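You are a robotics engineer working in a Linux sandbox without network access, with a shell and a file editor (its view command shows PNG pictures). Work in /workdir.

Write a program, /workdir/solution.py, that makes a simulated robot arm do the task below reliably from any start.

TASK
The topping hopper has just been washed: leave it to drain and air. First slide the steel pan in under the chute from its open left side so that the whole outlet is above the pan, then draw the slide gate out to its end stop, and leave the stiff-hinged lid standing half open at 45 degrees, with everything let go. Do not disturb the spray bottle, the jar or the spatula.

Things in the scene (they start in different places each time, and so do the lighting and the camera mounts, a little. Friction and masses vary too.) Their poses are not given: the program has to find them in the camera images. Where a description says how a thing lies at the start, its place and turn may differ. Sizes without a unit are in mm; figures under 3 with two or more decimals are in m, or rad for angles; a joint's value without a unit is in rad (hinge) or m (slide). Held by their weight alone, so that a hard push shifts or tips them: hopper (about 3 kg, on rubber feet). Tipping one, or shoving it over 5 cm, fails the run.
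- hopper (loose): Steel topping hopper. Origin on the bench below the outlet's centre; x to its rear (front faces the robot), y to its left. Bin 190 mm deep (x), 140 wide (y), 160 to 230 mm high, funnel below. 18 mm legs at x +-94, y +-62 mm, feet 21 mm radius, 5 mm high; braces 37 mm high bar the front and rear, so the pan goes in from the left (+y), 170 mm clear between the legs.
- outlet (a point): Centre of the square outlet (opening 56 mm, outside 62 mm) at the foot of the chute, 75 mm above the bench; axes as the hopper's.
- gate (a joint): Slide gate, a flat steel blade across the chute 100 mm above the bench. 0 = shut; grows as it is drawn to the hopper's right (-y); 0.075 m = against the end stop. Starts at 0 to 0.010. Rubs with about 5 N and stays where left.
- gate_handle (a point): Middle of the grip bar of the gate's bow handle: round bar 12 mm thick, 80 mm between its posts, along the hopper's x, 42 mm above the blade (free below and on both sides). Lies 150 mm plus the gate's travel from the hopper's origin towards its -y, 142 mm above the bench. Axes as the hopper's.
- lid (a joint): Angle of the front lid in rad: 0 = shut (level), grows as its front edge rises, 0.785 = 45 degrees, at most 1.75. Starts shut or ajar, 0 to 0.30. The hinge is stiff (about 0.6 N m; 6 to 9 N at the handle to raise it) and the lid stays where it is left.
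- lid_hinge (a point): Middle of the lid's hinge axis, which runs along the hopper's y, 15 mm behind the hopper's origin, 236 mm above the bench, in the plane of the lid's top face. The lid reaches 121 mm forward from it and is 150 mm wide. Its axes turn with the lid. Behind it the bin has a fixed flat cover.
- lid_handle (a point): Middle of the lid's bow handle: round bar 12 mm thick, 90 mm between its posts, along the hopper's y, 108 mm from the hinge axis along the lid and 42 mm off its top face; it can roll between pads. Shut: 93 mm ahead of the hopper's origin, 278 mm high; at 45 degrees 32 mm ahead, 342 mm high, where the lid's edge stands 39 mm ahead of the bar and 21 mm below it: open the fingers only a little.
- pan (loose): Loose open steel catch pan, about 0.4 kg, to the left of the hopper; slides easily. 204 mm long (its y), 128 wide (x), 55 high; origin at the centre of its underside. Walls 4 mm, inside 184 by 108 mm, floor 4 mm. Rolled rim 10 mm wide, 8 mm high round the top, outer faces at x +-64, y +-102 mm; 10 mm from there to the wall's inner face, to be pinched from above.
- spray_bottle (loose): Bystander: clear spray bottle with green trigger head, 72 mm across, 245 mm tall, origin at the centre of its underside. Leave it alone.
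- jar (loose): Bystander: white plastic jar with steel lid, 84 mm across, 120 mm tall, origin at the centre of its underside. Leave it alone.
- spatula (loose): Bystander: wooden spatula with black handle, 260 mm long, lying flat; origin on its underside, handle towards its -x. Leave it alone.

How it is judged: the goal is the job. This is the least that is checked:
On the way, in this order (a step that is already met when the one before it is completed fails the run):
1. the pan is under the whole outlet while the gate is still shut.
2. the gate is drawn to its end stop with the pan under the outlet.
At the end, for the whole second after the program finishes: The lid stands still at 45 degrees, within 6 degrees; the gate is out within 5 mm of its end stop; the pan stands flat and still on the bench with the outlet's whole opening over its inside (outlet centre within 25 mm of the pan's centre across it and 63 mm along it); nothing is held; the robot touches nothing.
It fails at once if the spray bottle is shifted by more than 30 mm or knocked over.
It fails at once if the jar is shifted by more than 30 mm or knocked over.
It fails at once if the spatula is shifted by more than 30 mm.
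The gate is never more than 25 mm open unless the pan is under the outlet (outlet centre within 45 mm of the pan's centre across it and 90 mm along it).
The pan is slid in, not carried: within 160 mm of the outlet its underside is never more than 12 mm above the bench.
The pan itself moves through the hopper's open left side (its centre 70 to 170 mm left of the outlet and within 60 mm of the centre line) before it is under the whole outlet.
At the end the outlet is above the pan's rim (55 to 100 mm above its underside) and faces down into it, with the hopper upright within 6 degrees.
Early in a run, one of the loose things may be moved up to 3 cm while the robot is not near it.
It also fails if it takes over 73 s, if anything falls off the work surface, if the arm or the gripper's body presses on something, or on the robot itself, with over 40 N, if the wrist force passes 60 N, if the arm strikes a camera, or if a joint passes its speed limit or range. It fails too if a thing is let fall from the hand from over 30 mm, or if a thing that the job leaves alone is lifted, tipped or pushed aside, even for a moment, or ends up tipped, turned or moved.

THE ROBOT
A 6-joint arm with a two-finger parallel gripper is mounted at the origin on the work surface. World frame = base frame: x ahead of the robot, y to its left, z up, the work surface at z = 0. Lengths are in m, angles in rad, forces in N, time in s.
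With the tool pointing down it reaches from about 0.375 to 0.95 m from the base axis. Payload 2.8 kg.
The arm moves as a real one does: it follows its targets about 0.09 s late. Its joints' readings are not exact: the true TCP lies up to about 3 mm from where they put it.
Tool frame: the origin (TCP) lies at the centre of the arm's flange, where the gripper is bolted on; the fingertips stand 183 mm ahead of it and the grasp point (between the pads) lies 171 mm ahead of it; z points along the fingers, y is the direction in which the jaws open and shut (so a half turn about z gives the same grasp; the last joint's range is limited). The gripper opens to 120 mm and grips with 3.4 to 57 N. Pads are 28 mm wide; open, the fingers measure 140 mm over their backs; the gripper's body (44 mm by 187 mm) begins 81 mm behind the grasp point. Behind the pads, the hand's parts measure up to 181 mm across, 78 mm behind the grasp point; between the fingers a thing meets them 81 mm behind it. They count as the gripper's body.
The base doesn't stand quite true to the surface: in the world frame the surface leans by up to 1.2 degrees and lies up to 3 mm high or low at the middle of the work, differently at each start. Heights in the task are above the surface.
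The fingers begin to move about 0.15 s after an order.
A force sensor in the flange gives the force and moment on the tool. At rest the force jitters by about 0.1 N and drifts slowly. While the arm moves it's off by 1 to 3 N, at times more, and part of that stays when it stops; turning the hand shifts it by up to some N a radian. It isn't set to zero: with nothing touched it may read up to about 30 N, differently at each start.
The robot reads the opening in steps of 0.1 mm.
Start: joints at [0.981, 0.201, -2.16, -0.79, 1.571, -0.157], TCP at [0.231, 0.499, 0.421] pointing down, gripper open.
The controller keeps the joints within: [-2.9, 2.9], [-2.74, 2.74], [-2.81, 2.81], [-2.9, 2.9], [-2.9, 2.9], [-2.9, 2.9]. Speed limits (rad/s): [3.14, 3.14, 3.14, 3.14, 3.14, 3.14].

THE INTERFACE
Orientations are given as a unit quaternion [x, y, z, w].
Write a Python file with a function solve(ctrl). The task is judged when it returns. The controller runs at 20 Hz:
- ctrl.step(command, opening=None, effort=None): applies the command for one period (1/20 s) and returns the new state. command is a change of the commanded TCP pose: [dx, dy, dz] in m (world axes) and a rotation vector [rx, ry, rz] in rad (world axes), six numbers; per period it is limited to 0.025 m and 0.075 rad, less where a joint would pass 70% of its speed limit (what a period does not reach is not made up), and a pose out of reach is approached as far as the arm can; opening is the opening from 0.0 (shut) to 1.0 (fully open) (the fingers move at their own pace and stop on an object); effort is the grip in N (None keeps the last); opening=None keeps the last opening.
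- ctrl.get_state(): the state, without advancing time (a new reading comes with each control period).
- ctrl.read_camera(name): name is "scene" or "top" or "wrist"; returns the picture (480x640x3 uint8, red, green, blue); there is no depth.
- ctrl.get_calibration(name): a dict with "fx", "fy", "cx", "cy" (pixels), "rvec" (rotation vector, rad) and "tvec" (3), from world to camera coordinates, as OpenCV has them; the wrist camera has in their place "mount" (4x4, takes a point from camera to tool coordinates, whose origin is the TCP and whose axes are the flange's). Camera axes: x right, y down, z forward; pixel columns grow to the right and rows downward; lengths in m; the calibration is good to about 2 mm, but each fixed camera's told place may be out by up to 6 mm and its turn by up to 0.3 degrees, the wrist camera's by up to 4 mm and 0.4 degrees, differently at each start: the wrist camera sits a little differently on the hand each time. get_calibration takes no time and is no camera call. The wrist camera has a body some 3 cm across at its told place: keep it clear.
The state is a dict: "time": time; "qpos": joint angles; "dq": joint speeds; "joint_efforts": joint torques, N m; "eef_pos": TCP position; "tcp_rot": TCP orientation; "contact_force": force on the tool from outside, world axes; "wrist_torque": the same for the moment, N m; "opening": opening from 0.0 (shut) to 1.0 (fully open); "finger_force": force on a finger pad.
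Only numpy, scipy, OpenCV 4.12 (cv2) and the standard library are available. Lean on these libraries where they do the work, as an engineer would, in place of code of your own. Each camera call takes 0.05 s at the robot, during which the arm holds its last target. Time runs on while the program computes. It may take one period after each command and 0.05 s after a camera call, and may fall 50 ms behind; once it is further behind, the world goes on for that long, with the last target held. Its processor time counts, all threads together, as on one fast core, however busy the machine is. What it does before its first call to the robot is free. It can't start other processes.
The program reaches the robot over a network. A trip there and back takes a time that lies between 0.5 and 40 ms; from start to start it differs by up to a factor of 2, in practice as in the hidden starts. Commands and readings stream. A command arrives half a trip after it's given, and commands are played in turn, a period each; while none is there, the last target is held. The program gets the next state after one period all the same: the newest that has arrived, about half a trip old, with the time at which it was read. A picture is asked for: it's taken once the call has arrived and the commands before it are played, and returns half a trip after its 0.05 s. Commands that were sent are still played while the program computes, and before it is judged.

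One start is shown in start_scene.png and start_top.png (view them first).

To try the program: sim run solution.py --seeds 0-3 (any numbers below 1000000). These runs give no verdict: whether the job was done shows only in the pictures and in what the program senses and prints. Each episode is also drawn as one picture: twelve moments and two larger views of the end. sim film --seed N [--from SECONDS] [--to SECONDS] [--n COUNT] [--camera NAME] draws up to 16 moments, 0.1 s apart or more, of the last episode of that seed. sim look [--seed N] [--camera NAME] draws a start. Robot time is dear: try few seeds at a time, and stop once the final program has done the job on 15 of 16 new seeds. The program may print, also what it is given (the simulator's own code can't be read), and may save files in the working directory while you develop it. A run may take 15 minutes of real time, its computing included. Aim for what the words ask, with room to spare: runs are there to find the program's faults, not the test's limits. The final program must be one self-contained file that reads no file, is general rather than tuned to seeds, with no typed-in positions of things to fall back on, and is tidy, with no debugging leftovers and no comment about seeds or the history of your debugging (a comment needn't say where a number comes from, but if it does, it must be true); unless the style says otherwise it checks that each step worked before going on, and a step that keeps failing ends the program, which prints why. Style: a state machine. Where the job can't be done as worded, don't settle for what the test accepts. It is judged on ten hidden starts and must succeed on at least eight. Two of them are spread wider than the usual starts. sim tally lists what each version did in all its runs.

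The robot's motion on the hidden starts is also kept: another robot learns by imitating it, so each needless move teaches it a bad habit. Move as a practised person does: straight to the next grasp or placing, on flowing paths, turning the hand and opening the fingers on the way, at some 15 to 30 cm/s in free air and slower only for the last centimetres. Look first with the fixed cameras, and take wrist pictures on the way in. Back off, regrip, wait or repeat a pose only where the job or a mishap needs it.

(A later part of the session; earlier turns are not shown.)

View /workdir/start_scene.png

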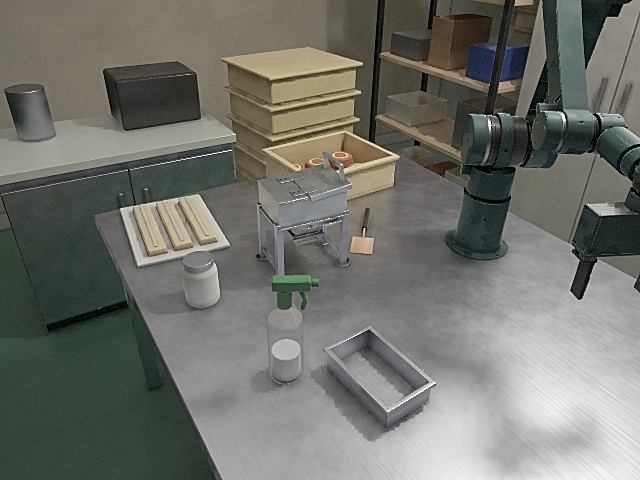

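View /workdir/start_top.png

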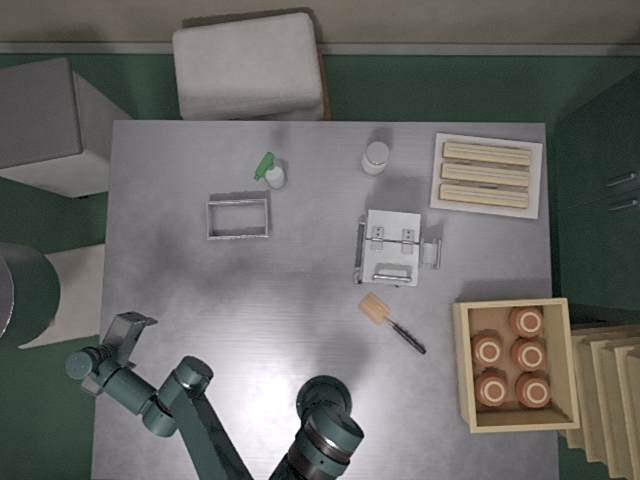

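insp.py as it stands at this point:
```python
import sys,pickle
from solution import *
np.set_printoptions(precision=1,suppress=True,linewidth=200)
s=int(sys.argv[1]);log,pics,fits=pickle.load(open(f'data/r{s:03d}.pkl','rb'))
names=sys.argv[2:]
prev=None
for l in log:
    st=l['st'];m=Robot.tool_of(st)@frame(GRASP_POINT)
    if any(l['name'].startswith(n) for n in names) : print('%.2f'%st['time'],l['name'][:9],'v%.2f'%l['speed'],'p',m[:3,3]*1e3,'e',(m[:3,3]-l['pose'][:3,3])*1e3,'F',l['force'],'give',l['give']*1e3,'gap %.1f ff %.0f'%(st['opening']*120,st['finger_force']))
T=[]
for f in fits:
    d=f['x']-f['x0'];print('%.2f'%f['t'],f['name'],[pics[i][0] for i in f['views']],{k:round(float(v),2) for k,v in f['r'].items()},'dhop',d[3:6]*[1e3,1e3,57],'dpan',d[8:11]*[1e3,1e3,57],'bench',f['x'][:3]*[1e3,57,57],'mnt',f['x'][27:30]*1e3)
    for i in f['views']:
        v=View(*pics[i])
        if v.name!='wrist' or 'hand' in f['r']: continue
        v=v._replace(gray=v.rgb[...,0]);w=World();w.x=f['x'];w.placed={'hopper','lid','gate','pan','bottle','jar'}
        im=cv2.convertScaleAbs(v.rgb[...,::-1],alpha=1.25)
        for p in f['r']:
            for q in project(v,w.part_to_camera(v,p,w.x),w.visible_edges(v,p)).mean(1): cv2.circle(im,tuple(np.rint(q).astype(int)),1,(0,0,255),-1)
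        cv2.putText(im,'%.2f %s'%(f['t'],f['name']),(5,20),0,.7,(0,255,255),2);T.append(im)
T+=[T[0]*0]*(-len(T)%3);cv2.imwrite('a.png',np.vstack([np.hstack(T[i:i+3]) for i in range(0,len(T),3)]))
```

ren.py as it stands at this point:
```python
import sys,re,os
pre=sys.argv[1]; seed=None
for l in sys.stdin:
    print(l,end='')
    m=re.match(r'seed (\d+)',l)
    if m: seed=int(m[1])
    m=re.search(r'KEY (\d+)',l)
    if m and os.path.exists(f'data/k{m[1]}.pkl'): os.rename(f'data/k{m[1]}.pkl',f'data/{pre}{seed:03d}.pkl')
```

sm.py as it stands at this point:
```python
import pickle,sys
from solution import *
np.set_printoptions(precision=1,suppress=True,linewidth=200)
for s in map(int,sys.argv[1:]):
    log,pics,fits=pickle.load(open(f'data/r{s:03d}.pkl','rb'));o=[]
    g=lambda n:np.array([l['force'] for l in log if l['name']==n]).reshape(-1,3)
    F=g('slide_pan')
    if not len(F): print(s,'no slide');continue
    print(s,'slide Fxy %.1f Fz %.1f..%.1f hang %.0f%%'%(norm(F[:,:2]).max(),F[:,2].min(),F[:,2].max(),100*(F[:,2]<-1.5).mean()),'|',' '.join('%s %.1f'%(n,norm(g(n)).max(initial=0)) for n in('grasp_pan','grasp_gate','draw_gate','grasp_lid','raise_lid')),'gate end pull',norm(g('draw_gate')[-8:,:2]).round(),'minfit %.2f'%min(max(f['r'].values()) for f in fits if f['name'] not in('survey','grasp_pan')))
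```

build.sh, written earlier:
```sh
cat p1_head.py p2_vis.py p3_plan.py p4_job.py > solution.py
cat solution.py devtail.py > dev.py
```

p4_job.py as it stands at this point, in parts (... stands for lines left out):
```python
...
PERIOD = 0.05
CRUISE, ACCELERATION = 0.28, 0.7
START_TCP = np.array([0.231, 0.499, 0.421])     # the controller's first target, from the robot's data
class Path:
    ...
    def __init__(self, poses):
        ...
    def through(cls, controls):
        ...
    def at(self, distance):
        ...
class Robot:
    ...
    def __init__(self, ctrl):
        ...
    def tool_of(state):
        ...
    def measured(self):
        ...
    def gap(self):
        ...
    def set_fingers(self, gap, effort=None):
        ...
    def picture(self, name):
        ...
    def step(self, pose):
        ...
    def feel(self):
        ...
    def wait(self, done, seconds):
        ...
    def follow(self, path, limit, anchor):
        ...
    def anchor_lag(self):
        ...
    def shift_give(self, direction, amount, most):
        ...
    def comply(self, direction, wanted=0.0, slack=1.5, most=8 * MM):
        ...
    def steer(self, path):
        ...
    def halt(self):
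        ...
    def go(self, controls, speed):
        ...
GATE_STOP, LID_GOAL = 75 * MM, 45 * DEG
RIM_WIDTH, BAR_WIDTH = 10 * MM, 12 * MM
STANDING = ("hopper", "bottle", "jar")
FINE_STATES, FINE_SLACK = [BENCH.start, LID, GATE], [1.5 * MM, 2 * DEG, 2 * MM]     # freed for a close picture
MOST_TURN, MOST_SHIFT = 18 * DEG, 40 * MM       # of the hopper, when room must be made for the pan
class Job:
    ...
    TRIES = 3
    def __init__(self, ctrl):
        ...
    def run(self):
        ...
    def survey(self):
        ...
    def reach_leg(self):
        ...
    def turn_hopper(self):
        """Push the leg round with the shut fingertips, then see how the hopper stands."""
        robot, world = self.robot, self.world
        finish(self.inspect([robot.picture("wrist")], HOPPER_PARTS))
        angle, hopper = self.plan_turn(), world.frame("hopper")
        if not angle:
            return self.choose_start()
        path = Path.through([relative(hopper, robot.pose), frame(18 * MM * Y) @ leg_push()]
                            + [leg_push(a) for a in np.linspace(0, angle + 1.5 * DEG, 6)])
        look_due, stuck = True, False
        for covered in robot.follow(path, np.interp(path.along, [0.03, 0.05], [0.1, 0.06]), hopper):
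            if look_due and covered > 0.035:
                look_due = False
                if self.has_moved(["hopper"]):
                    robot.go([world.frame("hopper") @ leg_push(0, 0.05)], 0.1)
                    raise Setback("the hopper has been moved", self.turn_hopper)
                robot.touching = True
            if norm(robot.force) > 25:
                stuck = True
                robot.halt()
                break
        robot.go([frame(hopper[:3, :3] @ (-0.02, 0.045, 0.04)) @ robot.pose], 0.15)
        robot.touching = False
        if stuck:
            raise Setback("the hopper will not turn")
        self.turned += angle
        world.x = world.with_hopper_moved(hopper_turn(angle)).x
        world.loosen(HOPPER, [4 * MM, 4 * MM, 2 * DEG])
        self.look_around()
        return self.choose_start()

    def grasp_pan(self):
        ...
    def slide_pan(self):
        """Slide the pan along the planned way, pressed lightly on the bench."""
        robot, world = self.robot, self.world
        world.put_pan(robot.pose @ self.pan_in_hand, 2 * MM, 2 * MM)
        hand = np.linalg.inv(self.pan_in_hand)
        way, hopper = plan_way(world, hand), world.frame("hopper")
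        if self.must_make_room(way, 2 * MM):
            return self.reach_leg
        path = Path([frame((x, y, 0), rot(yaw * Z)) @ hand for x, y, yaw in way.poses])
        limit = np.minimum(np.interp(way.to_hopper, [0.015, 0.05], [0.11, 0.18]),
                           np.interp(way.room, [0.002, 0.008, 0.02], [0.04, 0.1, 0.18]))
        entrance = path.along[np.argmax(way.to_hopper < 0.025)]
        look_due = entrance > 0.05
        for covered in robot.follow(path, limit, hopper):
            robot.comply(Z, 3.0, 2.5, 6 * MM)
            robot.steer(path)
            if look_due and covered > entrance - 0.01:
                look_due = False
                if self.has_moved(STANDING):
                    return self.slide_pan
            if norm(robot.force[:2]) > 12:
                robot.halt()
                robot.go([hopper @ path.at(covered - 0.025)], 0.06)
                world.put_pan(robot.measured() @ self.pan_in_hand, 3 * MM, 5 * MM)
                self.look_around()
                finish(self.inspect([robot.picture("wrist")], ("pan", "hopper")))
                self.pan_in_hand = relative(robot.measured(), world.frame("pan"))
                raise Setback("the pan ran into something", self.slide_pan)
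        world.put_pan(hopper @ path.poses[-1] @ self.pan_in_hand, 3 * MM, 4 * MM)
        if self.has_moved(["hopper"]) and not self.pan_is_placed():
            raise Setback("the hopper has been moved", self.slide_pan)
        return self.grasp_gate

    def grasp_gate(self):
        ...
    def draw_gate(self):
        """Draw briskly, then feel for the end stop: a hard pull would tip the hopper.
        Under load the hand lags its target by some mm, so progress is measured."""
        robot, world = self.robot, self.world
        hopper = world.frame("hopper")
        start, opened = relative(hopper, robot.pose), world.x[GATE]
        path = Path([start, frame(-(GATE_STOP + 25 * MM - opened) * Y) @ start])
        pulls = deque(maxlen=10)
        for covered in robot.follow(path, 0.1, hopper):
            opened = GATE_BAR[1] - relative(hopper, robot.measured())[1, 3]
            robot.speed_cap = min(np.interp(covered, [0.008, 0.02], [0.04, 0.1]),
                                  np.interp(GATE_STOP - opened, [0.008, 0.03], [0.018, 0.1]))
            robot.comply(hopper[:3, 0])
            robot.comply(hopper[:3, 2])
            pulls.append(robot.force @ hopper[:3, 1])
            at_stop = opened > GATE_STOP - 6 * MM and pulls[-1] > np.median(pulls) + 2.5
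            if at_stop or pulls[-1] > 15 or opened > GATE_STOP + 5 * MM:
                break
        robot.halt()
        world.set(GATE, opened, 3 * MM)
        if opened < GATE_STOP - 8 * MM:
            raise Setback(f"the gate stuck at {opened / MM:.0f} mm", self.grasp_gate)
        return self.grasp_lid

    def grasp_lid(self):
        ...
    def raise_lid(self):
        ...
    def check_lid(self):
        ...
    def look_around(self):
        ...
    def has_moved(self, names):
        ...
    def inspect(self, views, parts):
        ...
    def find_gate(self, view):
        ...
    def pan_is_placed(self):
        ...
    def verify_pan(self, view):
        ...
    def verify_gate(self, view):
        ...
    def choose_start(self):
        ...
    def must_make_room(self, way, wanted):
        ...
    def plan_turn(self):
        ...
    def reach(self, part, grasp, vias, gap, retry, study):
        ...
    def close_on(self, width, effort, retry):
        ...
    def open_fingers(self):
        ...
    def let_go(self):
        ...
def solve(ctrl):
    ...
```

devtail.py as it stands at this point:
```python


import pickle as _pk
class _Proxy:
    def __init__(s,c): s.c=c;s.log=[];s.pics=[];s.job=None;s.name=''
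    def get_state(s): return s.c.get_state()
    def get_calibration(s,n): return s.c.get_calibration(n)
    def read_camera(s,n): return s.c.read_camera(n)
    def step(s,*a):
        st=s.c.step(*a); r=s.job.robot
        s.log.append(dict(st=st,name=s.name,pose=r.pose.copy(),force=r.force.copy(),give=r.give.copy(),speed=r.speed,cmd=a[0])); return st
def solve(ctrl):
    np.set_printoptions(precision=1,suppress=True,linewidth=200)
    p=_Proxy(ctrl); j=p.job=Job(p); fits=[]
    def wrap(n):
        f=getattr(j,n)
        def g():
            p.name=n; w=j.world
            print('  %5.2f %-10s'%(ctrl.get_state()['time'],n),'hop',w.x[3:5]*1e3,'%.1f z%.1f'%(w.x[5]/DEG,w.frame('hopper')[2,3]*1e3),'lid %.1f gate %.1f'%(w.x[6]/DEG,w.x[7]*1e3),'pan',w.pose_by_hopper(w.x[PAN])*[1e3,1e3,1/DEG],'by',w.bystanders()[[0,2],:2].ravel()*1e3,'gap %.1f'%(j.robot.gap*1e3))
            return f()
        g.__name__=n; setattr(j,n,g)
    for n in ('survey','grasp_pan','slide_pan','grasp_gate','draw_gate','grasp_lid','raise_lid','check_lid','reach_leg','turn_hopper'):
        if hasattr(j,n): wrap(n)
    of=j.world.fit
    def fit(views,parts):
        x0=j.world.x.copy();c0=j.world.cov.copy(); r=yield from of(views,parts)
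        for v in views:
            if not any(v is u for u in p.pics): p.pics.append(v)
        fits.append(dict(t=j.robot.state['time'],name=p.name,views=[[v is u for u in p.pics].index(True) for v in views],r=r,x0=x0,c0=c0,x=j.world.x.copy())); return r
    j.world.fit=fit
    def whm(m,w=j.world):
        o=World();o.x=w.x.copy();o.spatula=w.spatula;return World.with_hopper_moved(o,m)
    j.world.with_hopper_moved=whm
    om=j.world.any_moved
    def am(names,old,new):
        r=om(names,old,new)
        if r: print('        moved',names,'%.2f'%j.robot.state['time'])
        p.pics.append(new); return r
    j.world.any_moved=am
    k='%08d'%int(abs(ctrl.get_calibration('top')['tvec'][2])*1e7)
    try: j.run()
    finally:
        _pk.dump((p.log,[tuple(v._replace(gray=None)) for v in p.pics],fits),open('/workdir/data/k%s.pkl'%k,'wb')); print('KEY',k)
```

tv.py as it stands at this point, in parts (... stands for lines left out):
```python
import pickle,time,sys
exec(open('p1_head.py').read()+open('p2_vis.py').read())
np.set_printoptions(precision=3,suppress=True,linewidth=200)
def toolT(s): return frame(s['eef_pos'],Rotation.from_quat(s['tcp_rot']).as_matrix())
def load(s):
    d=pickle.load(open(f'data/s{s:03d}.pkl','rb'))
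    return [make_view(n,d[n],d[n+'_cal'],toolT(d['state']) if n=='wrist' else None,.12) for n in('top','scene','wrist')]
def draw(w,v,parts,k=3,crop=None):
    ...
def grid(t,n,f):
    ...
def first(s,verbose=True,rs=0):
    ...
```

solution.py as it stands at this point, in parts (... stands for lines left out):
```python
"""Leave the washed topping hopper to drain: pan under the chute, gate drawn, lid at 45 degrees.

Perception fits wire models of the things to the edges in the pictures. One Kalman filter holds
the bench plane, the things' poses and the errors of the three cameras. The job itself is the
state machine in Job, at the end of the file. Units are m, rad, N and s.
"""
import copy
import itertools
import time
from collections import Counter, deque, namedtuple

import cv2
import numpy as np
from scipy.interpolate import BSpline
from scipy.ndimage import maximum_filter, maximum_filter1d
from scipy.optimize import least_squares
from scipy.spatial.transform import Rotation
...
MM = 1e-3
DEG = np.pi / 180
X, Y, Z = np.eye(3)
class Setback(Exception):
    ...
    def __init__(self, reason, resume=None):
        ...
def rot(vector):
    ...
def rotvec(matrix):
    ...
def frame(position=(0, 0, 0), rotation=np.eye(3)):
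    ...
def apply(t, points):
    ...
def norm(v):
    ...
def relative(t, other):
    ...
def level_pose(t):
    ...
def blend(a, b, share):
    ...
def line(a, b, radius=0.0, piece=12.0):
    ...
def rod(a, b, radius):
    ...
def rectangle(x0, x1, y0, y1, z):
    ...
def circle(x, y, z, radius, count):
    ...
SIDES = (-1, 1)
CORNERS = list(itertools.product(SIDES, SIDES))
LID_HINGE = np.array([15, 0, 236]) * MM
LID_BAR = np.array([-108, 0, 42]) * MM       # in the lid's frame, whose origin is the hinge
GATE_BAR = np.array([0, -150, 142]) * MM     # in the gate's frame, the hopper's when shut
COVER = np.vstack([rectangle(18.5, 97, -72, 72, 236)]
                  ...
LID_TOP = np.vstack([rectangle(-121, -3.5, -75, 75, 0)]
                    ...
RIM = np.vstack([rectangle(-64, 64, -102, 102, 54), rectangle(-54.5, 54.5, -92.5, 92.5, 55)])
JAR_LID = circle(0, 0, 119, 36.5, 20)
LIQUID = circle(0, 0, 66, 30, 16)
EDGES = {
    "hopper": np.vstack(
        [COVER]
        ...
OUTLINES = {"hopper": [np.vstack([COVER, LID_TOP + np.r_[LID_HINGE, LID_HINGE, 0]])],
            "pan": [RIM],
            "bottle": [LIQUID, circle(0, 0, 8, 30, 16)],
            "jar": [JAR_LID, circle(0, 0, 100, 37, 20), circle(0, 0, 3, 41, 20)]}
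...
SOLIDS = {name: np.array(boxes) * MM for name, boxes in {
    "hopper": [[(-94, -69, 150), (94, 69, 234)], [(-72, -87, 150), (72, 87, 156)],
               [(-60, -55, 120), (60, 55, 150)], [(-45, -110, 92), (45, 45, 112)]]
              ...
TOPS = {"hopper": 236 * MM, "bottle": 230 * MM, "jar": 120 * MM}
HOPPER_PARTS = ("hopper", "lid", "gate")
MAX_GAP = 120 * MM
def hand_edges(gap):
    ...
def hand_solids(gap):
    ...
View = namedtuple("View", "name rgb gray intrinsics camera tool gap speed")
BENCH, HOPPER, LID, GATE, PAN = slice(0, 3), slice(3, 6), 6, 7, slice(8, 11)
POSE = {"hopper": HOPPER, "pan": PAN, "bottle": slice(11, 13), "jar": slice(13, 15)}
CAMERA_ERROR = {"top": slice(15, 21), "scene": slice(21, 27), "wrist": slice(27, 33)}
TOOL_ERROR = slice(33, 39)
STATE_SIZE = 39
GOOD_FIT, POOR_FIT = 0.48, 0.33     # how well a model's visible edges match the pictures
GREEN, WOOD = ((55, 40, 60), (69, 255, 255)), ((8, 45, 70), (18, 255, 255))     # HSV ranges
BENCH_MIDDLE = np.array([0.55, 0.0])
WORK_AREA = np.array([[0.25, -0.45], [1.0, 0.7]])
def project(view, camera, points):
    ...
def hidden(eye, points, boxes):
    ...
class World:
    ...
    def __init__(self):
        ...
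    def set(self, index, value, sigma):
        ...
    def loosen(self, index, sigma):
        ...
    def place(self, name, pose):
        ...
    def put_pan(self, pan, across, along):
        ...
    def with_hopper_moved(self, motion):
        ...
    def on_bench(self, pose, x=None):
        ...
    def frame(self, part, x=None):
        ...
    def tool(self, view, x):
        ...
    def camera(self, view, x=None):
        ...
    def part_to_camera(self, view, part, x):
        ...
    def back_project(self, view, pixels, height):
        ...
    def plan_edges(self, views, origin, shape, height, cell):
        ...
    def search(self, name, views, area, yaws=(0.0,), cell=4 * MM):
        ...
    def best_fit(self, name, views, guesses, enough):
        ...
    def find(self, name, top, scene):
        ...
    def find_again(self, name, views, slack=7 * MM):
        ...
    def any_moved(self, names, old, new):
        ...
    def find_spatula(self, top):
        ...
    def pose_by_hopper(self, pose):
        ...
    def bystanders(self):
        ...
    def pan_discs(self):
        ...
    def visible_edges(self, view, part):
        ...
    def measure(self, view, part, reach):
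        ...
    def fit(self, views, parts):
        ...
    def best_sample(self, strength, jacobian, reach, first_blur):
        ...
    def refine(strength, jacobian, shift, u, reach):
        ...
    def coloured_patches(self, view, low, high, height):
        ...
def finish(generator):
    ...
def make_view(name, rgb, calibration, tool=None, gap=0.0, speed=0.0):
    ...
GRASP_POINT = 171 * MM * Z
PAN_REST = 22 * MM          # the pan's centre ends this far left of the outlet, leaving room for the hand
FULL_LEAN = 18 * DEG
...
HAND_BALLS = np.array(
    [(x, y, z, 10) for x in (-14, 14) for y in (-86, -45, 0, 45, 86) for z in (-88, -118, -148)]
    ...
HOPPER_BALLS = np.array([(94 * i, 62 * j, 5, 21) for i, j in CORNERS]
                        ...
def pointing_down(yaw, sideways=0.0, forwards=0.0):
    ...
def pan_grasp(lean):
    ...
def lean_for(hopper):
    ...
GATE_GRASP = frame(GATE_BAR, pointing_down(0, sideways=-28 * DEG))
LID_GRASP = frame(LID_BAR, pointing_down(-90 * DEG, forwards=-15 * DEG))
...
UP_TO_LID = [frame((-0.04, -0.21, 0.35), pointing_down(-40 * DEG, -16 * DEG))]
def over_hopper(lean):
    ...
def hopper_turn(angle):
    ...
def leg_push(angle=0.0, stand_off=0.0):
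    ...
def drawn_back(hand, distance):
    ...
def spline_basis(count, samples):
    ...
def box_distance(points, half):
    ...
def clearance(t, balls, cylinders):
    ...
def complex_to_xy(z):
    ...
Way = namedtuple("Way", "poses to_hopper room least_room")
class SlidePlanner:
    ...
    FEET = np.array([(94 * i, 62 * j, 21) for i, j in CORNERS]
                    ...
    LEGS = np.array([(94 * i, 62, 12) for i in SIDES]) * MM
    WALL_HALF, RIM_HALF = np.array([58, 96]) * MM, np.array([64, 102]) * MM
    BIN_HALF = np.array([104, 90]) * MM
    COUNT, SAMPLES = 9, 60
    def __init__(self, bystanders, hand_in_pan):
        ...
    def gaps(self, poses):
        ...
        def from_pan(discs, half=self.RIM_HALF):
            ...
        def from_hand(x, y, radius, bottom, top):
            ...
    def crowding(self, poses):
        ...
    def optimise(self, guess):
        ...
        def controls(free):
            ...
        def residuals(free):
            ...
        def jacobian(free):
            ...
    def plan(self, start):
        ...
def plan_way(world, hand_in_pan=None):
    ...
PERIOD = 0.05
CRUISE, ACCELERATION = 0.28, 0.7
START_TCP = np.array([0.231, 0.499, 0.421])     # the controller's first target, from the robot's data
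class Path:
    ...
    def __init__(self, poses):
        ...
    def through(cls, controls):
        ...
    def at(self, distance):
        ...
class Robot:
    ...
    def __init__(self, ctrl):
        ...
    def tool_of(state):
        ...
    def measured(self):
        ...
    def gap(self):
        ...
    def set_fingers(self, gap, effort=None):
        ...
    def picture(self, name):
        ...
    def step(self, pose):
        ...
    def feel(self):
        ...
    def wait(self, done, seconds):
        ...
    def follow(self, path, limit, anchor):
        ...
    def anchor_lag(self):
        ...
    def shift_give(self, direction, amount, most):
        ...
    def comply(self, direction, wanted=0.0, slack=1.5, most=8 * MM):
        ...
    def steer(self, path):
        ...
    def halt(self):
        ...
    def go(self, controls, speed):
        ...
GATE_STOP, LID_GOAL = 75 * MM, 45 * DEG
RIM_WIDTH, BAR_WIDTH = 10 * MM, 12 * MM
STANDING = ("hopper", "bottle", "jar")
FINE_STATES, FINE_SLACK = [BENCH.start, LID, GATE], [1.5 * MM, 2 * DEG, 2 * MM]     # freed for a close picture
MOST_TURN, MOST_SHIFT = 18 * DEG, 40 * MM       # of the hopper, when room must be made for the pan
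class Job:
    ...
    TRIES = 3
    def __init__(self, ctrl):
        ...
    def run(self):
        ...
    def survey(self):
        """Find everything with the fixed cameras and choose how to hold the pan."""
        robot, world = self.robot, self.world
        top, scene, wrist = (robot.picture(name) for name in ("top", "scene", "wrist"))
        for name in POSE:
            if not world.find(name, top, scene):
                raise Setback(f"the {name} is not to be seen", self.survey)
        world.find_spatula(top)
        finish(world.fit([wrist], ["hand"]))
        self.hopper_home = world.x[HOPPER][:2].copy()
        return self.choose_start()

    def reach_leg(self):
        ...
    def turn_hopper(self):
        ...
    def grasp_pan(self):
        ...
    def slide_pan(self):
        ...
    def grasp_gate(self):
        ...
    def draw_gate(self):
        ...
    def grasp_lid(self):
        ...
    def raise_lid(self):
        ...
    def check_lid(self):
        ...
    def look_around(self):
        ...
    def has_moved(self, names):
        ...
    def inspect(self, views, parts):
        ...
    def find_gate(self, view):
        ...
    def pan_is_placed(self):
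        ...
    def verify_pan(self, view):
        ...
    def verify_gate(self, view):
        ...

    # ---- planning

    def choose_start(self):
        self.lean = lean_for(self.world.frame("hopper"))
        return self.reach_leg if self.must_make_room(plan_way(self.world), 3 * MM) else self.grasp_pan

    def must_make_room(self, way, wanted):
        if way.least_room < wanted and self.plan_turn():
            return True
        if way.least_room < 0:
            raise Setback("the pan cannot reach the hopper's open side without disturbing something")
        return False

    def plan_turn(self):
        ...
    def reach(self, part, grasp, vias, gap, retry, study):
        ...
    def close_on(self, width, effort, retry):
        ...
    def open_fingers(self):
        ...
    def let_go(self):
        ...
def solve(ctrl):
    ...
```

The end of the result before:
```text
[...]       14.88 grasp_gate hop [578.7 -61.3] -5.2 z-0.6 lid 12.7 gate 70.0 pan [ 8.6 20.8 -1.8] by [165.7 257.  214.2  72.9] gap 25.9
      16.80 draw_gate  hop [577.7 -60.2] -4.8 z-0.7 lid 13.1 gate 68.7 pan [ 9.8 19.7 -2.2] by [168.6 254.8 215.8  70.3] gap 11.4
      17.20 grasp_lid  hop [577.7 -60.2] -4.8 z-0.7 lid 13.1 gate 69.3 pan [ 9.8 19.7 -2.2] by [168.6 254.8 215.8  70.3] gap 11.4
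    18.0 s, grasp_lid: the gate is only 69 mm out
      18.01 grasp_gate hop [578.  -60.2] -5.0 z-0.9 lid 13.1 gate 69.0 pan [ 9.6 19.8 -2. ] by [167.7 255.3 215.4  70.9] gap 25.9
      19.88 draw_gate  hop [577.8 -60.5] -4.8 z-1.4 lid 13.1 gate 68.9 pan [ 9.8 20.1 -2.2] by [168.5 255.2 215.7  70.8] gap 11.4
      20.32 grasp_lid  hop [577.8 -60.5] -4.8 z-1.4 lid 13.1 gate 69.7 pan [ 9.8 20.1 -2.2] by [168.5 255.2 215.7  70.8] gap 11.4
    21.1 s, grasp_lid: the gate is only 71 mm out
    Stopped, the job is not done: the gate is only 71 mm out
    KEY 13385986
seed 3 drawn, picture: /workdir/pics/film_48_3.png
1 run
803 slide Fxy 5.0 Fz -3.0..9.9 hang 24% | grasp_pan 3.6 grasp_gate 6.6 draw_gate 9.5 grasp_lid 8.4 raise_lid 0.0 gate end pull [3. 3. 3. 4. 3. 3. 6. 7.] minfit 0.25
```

```bash
cd /workdir && export OPENBLAS_NUM_THREADS=1; python3 insp.py 803 draw | cut -c1-175 | awk 'NR>14 && !/survey/'; sim film --seed 3 --from 5.0 --to 7.0 --n 6 --camera wrist
```

```text
13.21 draw_gate v0.10 p [ 559.1 -247.9  141.2] e [ 1.6 14.  -1.6] F [-0.9  6.9  1.2] give [-1.   0.1  2. ] gap 11.4 ff 25
13.26 draw_gate v0.08 p [ 558.7 -252.7  141.2] e [ 1.6 14.1 -1.6] F [ 0.5  7.2 -0.4] give [-1.   0.1  2. ] gap 11.4 ff 25
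13.31 draw_gate v0.06 p [ 558.3 -257.5  141.1] e [ 1.6 13.4 -1.6] F [ 0.4  5.6 -2.3] give [-1.   0.1  2. ] gap 11.4 ff 25
13.36 draw_gate v0.05 p [ 557.9 -261.9  141.1] e [ 1.6 12.2 -1.6] F [ 0.9  6.4 -0.7] give [-1.   0.1  2. ] gap 11.4 ff 25
13.41 draw_gate v0.03 p [ 557.7 -265.2  141.1] e [ 1.5 11.1 -1.6] F [ 1.7  5.7 -0.8] give [-1.   0.1  2. ] gap 11.4 ff 25
13.46 draw_gate v0.02 p [ 557.5 -267.7  141. ] e [ 1.4 10.2 -1.6] F [ 0.9  5.3 -0.2] give [-1.   0.1  2. ] gap 11.4 ff 25
13.51 draw_gate v0.02 p [ 557.3 -269.2  141. ] e [ 1.4  9.5 -1.6] F [0.9 5.5 0.1] give [-1.   0.1  2. ] gap 11.4 ff 25
13.56 draw_gate v0.02 p [ 557.2 -270.2  141. ] e [ 1.4  9.5 -1.6] F [ 1.2  5.9 -0. ] give [-1.   0.1  2. ] gap 11.4 ff 25
13.61 draw_gate v0.02 p [ 557.2 -271.   141. ] e [ 1.4  9.6 -1.6] F [ 0.8  6.  -0.8] give [-1.   0.1  2. ] gap 11.4 ff 25
13.66 draw_gate v0.02 p [ 557.1 -271.8  141. ] e [ 1.4  9.7 -1.6] F [ 1.1  5.8 -1.1] give [-1.   0.1  2. ] gap 11.4 ff 25
13.71 draw_gate v0.02 p [ 557.  -272.7  141. ] e [ 1.4  9.7 -1.6] F [1.3 6.2 0.1] give [-1.   0.1  2. ] gap 11.4 ff 25
13.76 draw_gate v0.02 p [ 557.  -273.5  141. ] e [ 1.4  9.7 -1.6] F [ 0.9  5.7 -0.2] give [-1.   0.1  2. ] gap 11.4 ff 25
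13.81 draw_gate v0.02 p [ 556.9 -274.4  141. ] e [ 1.4  9.7 -1.7] F [-0.1  5.5  0.4] give [-1.   0.1  2. ] gap 11.4 ff 25
13.86 draw_gate v0.02 p [ 556.8 -275.3  141. ] e [ 1.4  9.7 -1.7] F [0.1 5.4 0.7] give [-1.   0.1  2. ] gap 11.4 ff 25
13.91 draw_gate v0.02 p [ 556.8 -276.2  141. ] e [ 1.5  9.7 -1.7] F [0.6 5.3 0. ] give [-1.   0.1  2. ] gap 11.4 ff 25
13.96 draw_gate v0.02 p [ 556.7 -277.1  141. ] e [ 1.5  9.7 -1.7] F [0.4 5.9 0.1] give [-1.   0.1  2. ] gap 11.4 ff 25
14.01 draw_gate v0.02 p [ 556.6 -278.   141. ] e [ 1.5  9.7 -1.7] F [0.4 5.9 0.8] give [-1.   0.1  2. ] gap 11.4 ff 25
14.06 draw_gate v0.00 p [ 556.5 -278.9  141. ] e [ 1.5  9.7 -1.7] F [0.5 5.9 0.6] give [-1.   0.1  2. ] gap 11.4 ff 25
16.85 draw_gate v0.02 p [ 556.7 -278.9  140.3] e [-0.5  0.5 -0.2] F [-0.7  0.9 -1.5] give [ 0.  0. -0.] gap 11.4 ff 25
16.90 draw_gate v0.02 p [ 556.7 -278.9  140.3] e [-0.4  1.4 -0.2] F [-1.2  0.4 -0.8] give [ 0.  0. -0.] gap 11.4 ff 25
16.95 draw_gate v0.02 p [ 556.7 -278.9  140.3] e [-0.3  2.3 -0.2] F [-0.8  0.7 -0.5] give [ 0.  0. -0.] gap 11.4 ff 25
17.00 draw_gate v0.02 p [ 556.7 -278.9  140.3] e [-0.2  3.2 -0.2] F [-1.1  0.7 -0.5] give [ 0.  0. -0.] gap 11.4 ff 25
17.05 draw_gate v0.02 p [ 556.7 -278.9  140.2] e [-0.1  4.1 -0.3] F [-1.2  0.8  0.3] give [ 0.  0. -0.] gap 11.4 ff 25
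17.10 draw_gate v0.02 p [ 556.8 -279.   140.1] e [ 0.   4.9 -0.3] F [-3.3  1.4  4.2] give [-0.2  0.   0.2] gap 11.4 ff 25
17.15 draw_gate v0.02 p [ 556.9 -279.   140.1] e [ 0.4  5.8 -0.6] F [-5.5  3.   6.8] give [-0.5  0.   0.7] gap 11.4 ff 25
17.20 draw_gate v0.00 p [ 556.9 -279.1  140. ] e [ 0.8  6.5 -1.1] F [-5.   4.5  6.6] give [-0.9  0.1  1.1] gap 11.4 ff 25
19.93 draw_gate v0.02 p [ 556.8 -279.1  139.8] e [-0.2  0.9  0.1] F [-1.1  2.4  3.4] give [-0.  -0.   0.2] gap 11.4 ff 25
19.98 draw_gate v0.02 p [ 556.7 -279.1  139.7] e [-0.1  1.7 -0.1] F [-1.8  2.1  3.3] give [-0.   0.   0.3] gap 11.4 ff 25
20.02 draw_gate v0.02 p [ 556.8 -279.1  139.8] e [-0.   2.6 -0.3] F [-1.3  3.   3.1] give [-0.   0.   0.5] gap 11.4 ff 25
20.07 draw_gate v0.02 p [ 556.8 -279.1  139.8] e [ 0.1  3.5 -0.4] F [-1.7  2.7  2.9] give [-0.1  0.   0.6] gap 11.4 ff 25
20.12 draw_gate v0.02 p [ 556.8 -279.1  139.8] e [ 0.2  4.4 -0.5] F [-1.9  3.1  2.9] give [-0.1  0.   0.7] gap 11.4 ff 25
20.18 draw_gate v0.02 p [ 556.8 -279.1  139.8] e [ 0.3  5.3 -0.7] F [-1.7  2.7  2.6] give [-0.2  0.   0.8] gap 11.4 ff 25
20.23 draw_gate v0.02 p [ 556.8 -279.1  139.7] e [ 0.5  6.2 -0.8] F [-1.9  2.7  2. ] give [-0.2  0.   0.9] gap 11.4 ff 25
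20.27 draw_gate v0.02 p [ 556.7 -279.7  139.7] e [ 0.5  6.5 -0.9] F [-3.2  5.3  3.2] give [-0.4  0.   1. ] gap 11.4 ff 25
20.32 draw_gate v0.00 p [ 556.6 -281.   139.7] e [ 0.7  6.1 -1. ] F [-3.2  6.2  2.9] give [-0.6  0.   1.2] gap 11.4 ff 25
1.39 grasp_pan ['wrist'] {'pan': 0.49} dhop [ 0.2 -0.5  0. ] dpan [ 0.1 -2.8 -0.4] bench [-1.6  0.7 -0.1] mnt [0.1 0.1 1.1]
1.44 grasp_pan ['wrist'] {'pan': 0.49} dhop [ 0.2 -0.2  0. ] dpan [ 0.1 -6.2 -0.5] bench [-1.7  0.7 -0.1] mnt [0.1 0.1 1.1]
1.44 grasp_pan ['wrist'] {'pan': 0.34} dhop [ 0.1 -0.4  0. ] dpan [ 4.8  9.  -0.7] bench [-1.4  0.6 -0.2] mnt [0.2 0.1 1.1]
1.90 grasp_pan ['wrist'] {'pan': 0.44} dhop [ 0.2  0.5 -0. ] dpan [ 5.3  4.2 -0. ] bench [-1.4  0.7 -0. ] mnt [0.  0.  1.1]
1.95 grasp_pan ['wrist'] {'pan': 0.32} dhop [-0.2  0.3 -0. ] dpan [  0.5 -10.2  -0.4] bench [-1.   0.6 -0.1] mnt [0.  0.1 1.1]
3.33 grasp_pan ['top', 'scene'] {'hopper': 0.55, 'lid': 0.61, 'gate': 0.74} dhop [ 0.  -0.3  0.2] dpan [0. 0. 0.] bench [-1.3  0.7 -0. ] mnt [0.  0.  1.1]
3.33 grasp_pan ['top', 'scene'] {'hopper': 0.37, 'lid': 0.43, 'gate': 0.67} dhop [-17.    1.4  -0.3] dpan [0. 0. 0.] bench [-1.4  0.7  0. ] mnt [0.  0.1 1.1]
3.33 grasp_pan ['top', 'scene'] {'bottle': 0.54} dhop [0.  0.1 0. ] dpan [0. 0. 0.] bench [-1.2  0.7 -0. ] mnt [0.  0.  1.1]
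3.33 grasp_pan ['top', 'scene'] {'bottle': 0.34} dhop [-0.   0.2  0. ] dpan [0. 0. 0.] bench [-1.3  0.7 -0. ] mnt [0.  0.  1.1]
3.33 grasp_pan ['top', 'scene'] {'jar': 0.56} dhop [-0.   0.1 -0. ] dpan [0. 0. 0.] bench [-1.2  0.7 -0. ] mnt [0.  0.  1.1]
3.33 grasp_pan ['top', 'scene'] {'jar': 0.39} dhop [1. 3. 0.] dpan [ 0.  0. -0.] bench [-1.4  0.7  0. ] mnt [0.  0.1 1.1]
3.33 grasp_pan ['top', 'scene', 'wrist'] {'pan': 0.51} dhop [ 3.7  1.8 -0. ] dpan [ 0.5  0.4 -0.1] bench [-0.1  0.8  0.1] mnt [ 0.  -0.   1.1]
5.33 slide_pan ['top', 'scene'] {'hopper': 0.55, 'lid': 0.58, 'gate': 0.72} dhop [-19.7   0.9   0. ] dpan [ 0.  0. -0.] bench [-0.1  0.8  0.1] mnt [ 0.  -0.   1.1]
5.33 slide_pan ['top', 'scene'] {'hopper': 0.56, 'lid': 0.59, 'gate': 0.71} dhop [1.2 0.8 0.1] dpan [0. 0. 0.] bench [-0.1  0.8  0.1] mnt [ 0.  -0.   1.1]
5.33 slide_pan ['top', 'scene'] {'hopper': 0.53, 'lid': 0.56, 'gate': 0.71} dhop [-32.7   4.    0.1] dpan [ 0.  0. -0.] bench [-0.2  0.8  0.1] mnt [0.  0.  1.1]
5.33 slide_pan ['top', 'scene'] {'bottle': 0.54} dhop [0. 0. 0.] dpan [0. 0. 0.] bench [-0.1  0.8  0.1] mnt [ 0.  -0.   1.1]
5.33 slide_pan ['top', 'scene'] {'bottle': 0.35} dhop [-0.  0.  0.] dpan [0. 0. 0.] bench [-0.2  0.8  0.1] mnt [ 0.  -0.   1.1]
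5.33 slide_pan ['top', 'scene'] {'jar': 0.55} dhop [-0.  0. -0.] dpan [0. 0. 0.] bench [-0.1  0.8  0.1] mnt [ 0.  -0.   1.1]
5.33 slide_pan ['top', 'scene'] {'jar': 0.25} dhop [-0.   0.1  0. ] dpan [0. 0. 0.] bench [-0.1  0.8  0.1] mnt [ 0.  -0.   1.1]
8.12 grasp_gate ['wrist'] {'pan': 0.48, 'hopper': 0.44} dhop [-2.4  1.5 -0.3] dpan [ 2.1 -1.3 -0.2] bench [0.1 0.8 0.1] mnt [ 0.  -0.   1.1]
10.79 grasp_gate ['wrist'] {'hopper': 0.5, 'lid': 0.56, 'gate': 0.41} dhop [-1.7  1.4 -0.2] dpan [-0.2  0.5  0. ] bench [-0.5  0.9  0.1] mnt [-0.2  0.   1.1]
10.89 grasp_gate ['wrist'] {'hopper': 0.51, 'lid': 0.54, 'gate': 0.33} dhop [3.3 0.7 2.4] dpan [ 0. -0. -0.] bench [0.  0.8 0.1] mnt [ 0.1 -0.   1.1]
10.99 grasp_gate ['wrist'] {'hopper': 0.34, 'lid': 0.34, 'gate': 0.21} dhop [3.7 5.  0.7] dpan [-0.  -0.1 -0. ] bench [0.4 0.8 0. ] mnt [ 0.  -0.1  1. ]
11.26 grasp_gate ['wrist'] {'hopper': 0.49, 'lid': 0.6, 'gate': 0.32} dhop [-1.6  0.  -0.1] dpan [-0.1  0.   0. ] bench [-0.8  0.9  0.1] mnt [-0.2  0.   1.1]
11.36 grasp_gate ['wrist'] {'hopper': 0.5, 'lid': 0.58, 'gate': 0.31} dhop [2.8 2.1 0. ] dpan [-0. -0.  0.] bench [-0.7  0.9  0.1] mnt [-0.2  0.   1.1]
11.46 grasp_gate ['wrist'] {'hopper': 0.31, 'lid': 0.24, 'gate': 0.29} dhop [-7.9 -0.4  1.6] dpan [ 0.1 -0.  -0. ] bench [-0.1  0.9  0.1] mnt [-0.1  0.   1.1]
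14.88 grasp_lid ['wrist'] {'hopper': 0.53, 'lid': 0.0, 'gate': 0.52} dhop [ 0.2  1.3 -0.1] dpan [ 0.  0. -0.] bench [-0.9  0.9  0.1] mnt [-0.1  0.   1.1]
15.09 grasp_gate ['wrist'] {'hopper': 0.53, 'lid': 0.0, 'gate': 0.55} dhop [-0.5  0.4  0.1] dpan [0. 0. 0.] bench [-0.3  0.9  0.1] mnt [-0.2  0.   1.1]
15.14 grasp_gate ['wrist'] {'hopper': 0.41, 'lid': 0.0, 'gate': 0.23} dhop [-7.8 -6.7 -3.2] dpan [ 0.  0. -0.] bench [-2.3  0.9  0.1] mnt [-0.1  0.   1.1]
15.19 grasp_gate ['wrist'] {'hopper': 0.52, 'lid': 0.0, 'gate': 0.56} dhop [ 7.7  6.3 -5.6] dpan [-0.  0.  0.] bench [-0.3  0.9  0.1] mnt [-0.3 -0.   1. ]
15.55 grasp_gate ['wrist'] {'hopper': 0.54, 'lid': 0.76, 'gate': 0.52} dhop [-0.4  0.7  0.3] dpan [0. 0. 0.] bench [-1.   0.9  0.1] mnt [-0.2  0.   1.1]
15.65 grasp_gate ['wrist'] {'hopper': 0.55, 'lid': 0.79, 'gate': 0.54} dhop [ 6.1  7.5 -5.4] dpan [-0.  0.  0.] bench [-1.   0.9  0.1] mnt [-0.3 -0.   1. ]
15.70 grasp_gate ['wrist'] {'hopper': 0.55, 'lid': 0.75, 'gate': 0.53} dhop [  6.2 -10.6  -5.5] dpan [-0.  0.  0.] bench [-1.1  0.9  0.1] mnt [-0.2 -0.   1.1]
18.01 grasp_lid ['wrist'] {'hopper': 0.53, 'lid': 0.0, 'gate': 0.56} dhop [ 0.2 -0.  -0.2] dpan [ 0.  0. -0.] bench [-1.2  0.9  0.1] mnt [-0.2  0.   1.1]
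18.17 grasp_gate ['wrist'] {'hopper': 0.54, 'lid': 0.0, 'gate': 0.6} dhop [ 0.1 -0.8  0.1] dpan [ 0.  0. -0.] bench [-1.3  0.9  0.1] mnt [-0.2 -0.   1.1]
18.22 grasp_gate ['wrist'] {'hopper': 0.53, 'lid': 0.0, 'gate': 0.6} dhop [ 5.5 10.6 -2.6] dpan [-0. -0.  0.] bench [-1.1  0.9  0.1] mnt [-0.3 -0.   1. ]
18.27 grasp_gate ['wrist'] {'hopper': 0.34, 'lid': 0.38, 'gate': 0.23} dhop [-0.8  9.5  1.9] dpan [ 0. -0. -0.] bench [-2.8  0.9  0.1] mnt [-0.2  0.   1. ]
18.68 grasp_gate ['wrist'] {'hopper': 0.54, 'lid': 0.76, 'gate': 0.52} dhop [-0.2  0.5 -0. ] dpan [0. 0. 0.] bench [-1.7  0.9  0.1] mnt [-0.2 -0.   1.1]
18.77 grasp_gate ['wrist'] {'hopper': 0.54, 'lid': 0.78, 'gate': 0.57} dhop [ 6.2  7.4 -5.7] dpan [-0.  0.  0.] bench [-1.7  0.9  0.1] mnt [-0.3 -0.1  1. ]
18.93 grasp_gate ['wrist'] {'hopper': 0.31, 'lid': 0.46, 'gate': 0.46} dhop [-4.6  2.5 -1.1] dpan [ 0. -0. -0.] bench [-1.4  0.9  0.1] mnt [-0.2 -0.   1. ]
21.14 grasp_lid ['wrist'] {'hopper': 0.54, 'lid': 0.0, 'gate': 0.55} dhop [ 0.3 -0.2 -0.2] dpan [ 0.  0. -0.] bench [-1.5  0.9  0.1] mnt [-0.2 -0.   1. ]
picture: /workdir/pics/part_11_3.png
```

View /workdir/pics/part_11_3.png

```bash
cd /workdir && OPENBLAS_NUM_THREADS=1 python3 - <<'E'
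import pickle
from solution import *
log,pics,fits=pickle.load(open('data/r803.pkl','rb'))
for f in fits:
    if f['name'] in('grasp_gate','grasp_lid'): print('%.2f'%f['t'],'gate %.1f'%(f['x'][7]*1e3),end='; ')
print();print([round(l['st']['eef_pos'][1]*1e3,1) for l in log if l['name']=='draw_gate'][:2])
P=[(Robot.tool_of(l['st'])@frame(GRASP_POINT))[:3,3] for l in log if l['name']=='draw_gate' and l['st']['time']<15];print(norm(P[-1]-P[0]))
print([(round(l['st']['time'],2),round(l['speed'],2)) for l in log if 10.4<l['st']['time']<12.1])
E
```

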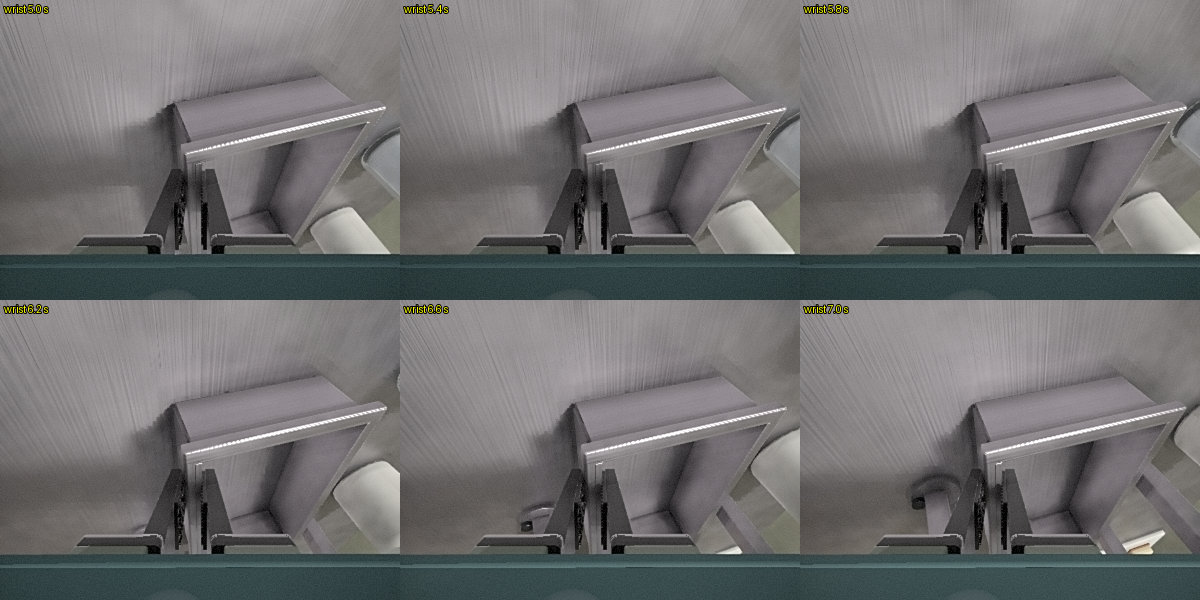

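```text
8.12 gate 0.7; 10.79 gate 1.0; 10.89 gate 1.5; 10.99 gate -4.1; 11.26 gate 0.1; 11.36 gate -0.4; 11.46 gate 0.2; 14.88 gate 70.0; 15.09 gate 68.6; 15.14 gate 70.3; 15.19 gate 68.6; 15.55 gate 68.7; 15.65 gate 68.4; 15.70 gate 69.0; 18.01 gate 69.0; 18.17 gate 68.9; 18.22 gate 68.6; 18.27 gate 67.0; 18.68 gate 68.9; 18.77 gate 68.8; 18.93 gate 68.1; 21.14 gate 71.4; 
[np.float64(-292.5), np.float64(-292.8)]
0.06753324962907391
[(10.43, 0.28), (10.47, 0.28), (10.53, np.float64(0.27)), (10.57, np.float64(0.25)), (10.69, np.float64(0.24)), (10.74, np.float64(0.22)), (10.79, np.float64(0.21)), (10.84, np.float64(0.2)), (10.89, np.float64(0.19)), (10.94, np.float64(0.18)), (10.99, np.float64(0.16)), (11.04, np.float64(0.16)), (11.16, np.float64(0.15)), (11.21, np.float64(0.14)), (11.26, np.float64(0.13)), (11.31, np.float64(0.12)), (11.36, np.float64(0.11)), (11.41, np.float64(0.11)), (11.46, np.float64(0.1)), (11.51, np.float64(0.1)), (11.56, np.float64(0.09)), (11.61, np.float64(0.08)), (11.66, np.float64(0.08)), (11.71, np.float64(0.07)), (11.76, np.float64(0.07)), (11.81, np.float64(0.06)), (11.86, np.float64(0.06)), (11.91, np.float64(0.06)), (11.96, np.float64(0.05)), (12.01, np.float64(0.05)), (12.06, np.float64(0.05))]
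```

```bash
cd /workdir && python3 - <<'E'
def rep(a,b):
    global p
    assert p.count(a)==1,a
    p=p.replace(a,b)
p=open('p4_job.py').read()
old=p[p.index('        start, opened = relative(hopper, robot.pose), world.x[GATE]'):p.index('        robot.halt()\n        world.set(GATE')]
rep(old,'''        start = relative(hopper, robot.pose)
        first = opened = GATE_BAR[1] - relative(hopper, robot.measured())[1, 3]
        path = Path([start, frame(-(GATE_STOP + 25 * MM - first) * Y) @ start])
        rubbing = deque([8.0] * 5, maxlen=10)       # the pull while the gate slides, guessed high at first
        for covered in robot.follow(path, 0.1, hopper):
            opened = GATE_BAR[1] - relative(hopper, robot.measured())[1, 3]
            robot.speed_cap = min(np.interp(covered, [0.008, 0.02], [0.04, 0.1]),
                                  np.interp(GATE_STOP - opened, [0.008, 0.03], [0.018, 0.1]))
            robot.comply(hopper[:3, 0])
            robot.comply(hopper[:3, 2])
            pull = robot.force @ hopper[:3, 1]
            if opened > first + 1.5 * MM:
                rubbing.append(pull)
            at_stop = opened > GATE_STOP - 6 * MM and pull > np.median(rubbing) + 2.5
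            if at_stop or pull > 14 or opened > GATE_STOP + 5 * MM:
                break
''')
open('p4_job.py','w').write(p)
E
sh build.sh; python3 - <<'E'
p=open('/workdir/dev.py').read()
p=p.replace("            return f()\n","""            if n=='slide_pan' and 'grasp_gate' not in hit:
                globals()['PAN_REST']=.062; r=f(); globals()['PAN_REST']=.022; return r
            if n not in hit:
                hit.add(n)
                if n=='draw_gate':
                    globals()['GATE_STOP']=.061; r=f(); globals()['GATE_STOP']=.075; w.x[7]=.074; return r
                if n=='raise_lid': w.x[6]-=7*DEG
            return f()
""").replace("fits=[]\n","fits=[];hit=set()\n")
open('/workdir/fault.py','w').write(p)
E
sim run fault.py --seeds 3 2>&1 | python3 ren.py f; cp data/f003.pkl data/r803.pkl;  OPENBLAS_NUM_THREADS=1 python3 sm.py 803
```

```text
seed 3: ran (32.57 s, 1.32 s of it while the program computed)
  peaks (forces smoothed over 0.04 s; joint_speed as a share of its limit): {'wrist_N': 24.02, 'joint_speed': 0.52}
  printed:
       0.00 survey     hop [0. 0.] 0.0 z0.0 lid 8.6 gate 5.0 pan [0. 0. 0.] by [0. 0. 0. 0.] gap 120.0
       0.68 grasp_pan  hop [599.8 -68.1] -4.7 z0.5 lid 12.3 gate 1.5 pan [-271.   366.9   -8.8] by [142.8 257.8 189.9  73.8] gap 120.0
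       3.62 slide_pan  hop [603.9 -66.4] -4.6 z0.5 lid 12.4 gate 1.0 pan [-269.   368.1   -9.6] by [143.2 257.8 189.9  73.5] gap 10.8
            moved ('hopper', 'bottle', 'jar') 5.29
       5.69 slide_pan  hop [584.2 -65.3] -4.5 z0.3 lid 12.4 gate 0.8 pan [-248.1  368.8   -9.6] by [163.2 258.  209.6  73.8] gap 10.8
       7.20 grasp_gate hop [584.2 -65.3] -4.5 z0.3 lid 12.4 gate 0.8 pan [ 0.  62.2 -0. ] by [163.2 258.  209.6  73.8] gap 10.8
    8.0 s, grasp_gate: the pan is not under the whole outlet
       8.01 grasp_pan  hop [583.8 -66.5] -4.6 z0.6 lid 12.5 gate 0.8 pan [ 0.4 65.5 -0.2] by [163.1 259.2 209.8  75.1] gap 26.1
      10.34 slide_pan  hop [582.8 -64.2] -4.7 z1.9 lid 10.8 gate 0.2 pan [ 2.2 61.6 -0.2] by [162.6 258.5 209.3  73.8] gap 10.8
      10.95 grasp_gate hop [582.8 -64.2] -4.7 z1.9 lid 10.8 gate 0.2 pan [ 1.1 25.8 -2.5] by [162.6 258.5 209.3  73.8] gap 10.8
      16.09 draw_gate  hop [578.3 -63.3] -5.1 z0.6 lid 12.8 gate 0.1 pan [ 6.2 24.4 -2.3] by [165.5 259.2 213.2  74.7] gap 11.4
      17.69 grasp_lid  hop [578.3 -63.3] -5.1 z0.6 lid 12.8 gate 74.0 pan [ 6.2 24.4 -2.3] by [165.5 259.2 213.2  74.7] gap 11.4
    18.5 s, grasp_lid: the gate is only 70 mm out
      18.51 grasp_gate hop [578.6 -61.7] -5.2 z0.2 lid 12.8 gate 70.3 pan [ 6.  22.9 -2.1] by [164.6 258.1 212.9  73.7] gap 25.9
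      20.43 draw_gate  hop [577.6 -61.8] -5.0 z-1.8 lid 13.0 gate 67.0 pan [ 7.  23.  -2.4] by [166.5 257.4 214.1  72.9] gap 11.4
      21.38 grasp_lid  hop [577.6 -61.8] -5.0 z-1.8 lid 13.0 gate 73.9 pan [ 7.  23.  -2.4] by [166.5 257.4 214.1  72.9] gap 11.4
      25.15 raise_lid  hop [578.5 -61.2] -5.2 z-1.8 lid 12.4 gate 76.0 pan [ 6.3 22.4 -2.1] by [164.8 257.5 213.1  73.2] gap 11.3
      26.70 check_lid  hop [578.5 -61.2] -5.2 z-1.8 lid 44.3 gate 76.0 pan [ 6.3 22.4 -2.1] by [164.8 257.5 213.1  73.2] gap 11.3
    27.7 s, check_lid: the lid stands at 52 degrees
      27.72 grasp_lid  hop [581.5 -65.1] -5.1 z0.4 lid 51.7 gate 76.2 pan [ 2.9 26.2 -2.3] by [162.1 260.8 209.8  76.3] gap 26.1
      29.64 raise_lid  hop [578.9 -61.9] -5.0 z-0.3 lid 52.2 gate 76.3 pan [ 5.9 23.3 -2.4] by [165.4 257.8 212.7  73.2] gap 11.3
      30.19 check_lid  hop [578.9 -61.9] -5.0 z-0.3 lid 45.8 gate 76.3 pan [ 5.9 23.3 -2.4] by [165.4 257.8 212.7  73.2] gap 11.3
    Done: pan 3 mm across and 26 mm along from the outlet, gate at 76.5 mm, lid at 45.5 degrees.
    KEY 13385986
seed 3 drawn, picture: /workdir/pics/film_49_3.png
1 run
803 slide Fxy 5.5 Fz -3.7..9.2 hang 28% | grasp_pan 8.0 grasp_gate 7.6 draw_gate 9.8 grasp_lid 9.9 raise_lid 11.3 gate end pull [ 7.  7.  6.  6.  6.  8.  9. 10.] minfit 0.24
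```

```bash
cd /workdir && python3 - <<'E'
p=open('p1_head.py').read()
a='''state machine in Job, at the end of the file. Units are m, rad, N and s.
'''
assert a in p
p=p.replace(a,'''state machine in Job, at the end of the file:

    survey -> grasp_pan -> slide_pan -> grasp_gate -> draw_gate -> grasp_lid -> raise_lid -> check_lid

If the bottle or the jar blocks the hopper's open side, reach_leg -> turn_hopper first turns the
hopper a little, away from it. Units are m, rad, N and s.
''')
open('p1_head.py','w').write(p)
p=open('p4_job.py').read()
p=p.replace('''"""Find everything with the fixed cameras and choose how to hold the pan."""''','''"""Find everything with the fixed cameras, and the wrist camera's mount from the fingers."""''')
p=p.replace('''    def must_make_room(self, way, wanted):
''','''    def must_make_room(self, way, wanted):
        """Whether to turn the hopper first. A blocked way that no turn opens ends the job."""
''')
open('p4_job.py','w').write(p)
E
sh build.sh; python3 - <<'E'
import ast,re,collections
s=open('/workdir/solution.py').read();t=ast.parse(s)
names=[n.name for n in ast.walk(t) if isinstance(n,(ast.FunctionDef,ast.ClassDef))]+[x.id for n in t.body if isinstance(n,ast.Assign) for g in n.targets for x in ast.walk(g) if isinstance(x,ast.Name)]+[a.asname or a.name for n in t.body if isinstance(n,(ast.Import,ast.ImportFrom)) for a in n.names]
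print('unused:',[n for n in names if len(re.findall(r'\b'+n+r'\b',s))<2], len(s.splitlines()),'lines')
print(re.findall(r'.*(?:seed|debug|open\(|TODO).*',s))
E
grep -n -B3 '^# ------' solution.py | head -40; sim run solution.py --seeds 100-103
```

```text
unused: [] 1270 lines
[]
73-    return frame(a[:3, 3] + share * (b[:3, 3] - a[:3, 3]), rot(share * turn) @ a[:3, :3])
74-
75-
76:# ---------------------------------------------------------------- wire models (sizes in mm)
--
175-    return np.array(fingers + [[(-200, -100, 60), (20, 100, 93)]]) * MM
176-
177-
178:# ---------------------------------------------------------------- perception
--
554-    return View(name, rgb, cv2.log(gray + 20), intrinsics, camera, tool, gap, speed)
555-
556-
557:# ---------------------------------------------------------------- grasps and the pan's way in
--
742-    return SlidePlanner(world.bystanders(), hand_in_pan).plan(world.pose_by_hopper(world.x[PAN]))
743-
744-
745:# ---------------------------------------------------------------- motion
--
909-            pass
910-
911-
912:# ---------------------------------------------------------------- the job
seed 100: ran (2.12 s, 0.65 s of it while the program computed)
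  peaks (forces smoothed over 0.04 s; joint_speed as a share of its limit): {'wrist_N': 1.07, 'joint_speed': 0.01}
  printed:
    0.2 s, survey: the pan cannot reach the hopper's open side without disturbing something
    Stopped, the job is not done: the pan cannot reach the hopper's open side without disturbing something
seed 101: ran (21.62 s, 0.51 s of it while the program computed)
  peaks (forces smoothed over 0.04 s; joint_speed as a share of its limit): {'wrist_N': 48.86, 'joint_speed': 0.68}
  printed:
    Done: pan -7 mm across and 33 mm along from the outlet, gate at 75.7 mm, lid at 42.5 degrees.
seed 102: ran (20.28 s, 0.8 s of it while the program computed)
  peaks (forces smoothed over 0.04 s; joint_speed as a share of its limit): {'wrist_N': 19.08, 'joint_speed': 0.54}
  printed:
    Done: pan 8 mm across and 26 mm along from the outlet, gate at 73.8 mm, lid at 44.5 degrees.
seed 103: ran (20.4 s, 0.59 s of it while the program computed)
  peaks (forces smoothed over 0.04 s; joint_speed as a share of its limit): {'wrist_N': 20.81, 'joint_speed': 0.56}
  printed:
    Done: pan 3 mm across and 26 mm along from the outlet, gate at 76.9 mm, lid at 44.1 degrees.
seed 101 drawn, picture: /workdir/pics/film_53_101.png
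seed 102 drawn, picture: /workdir/pics/film_53_102.png
seed 103 drawn, picture: /workdir/pics/film_53_103.png
4 run
```

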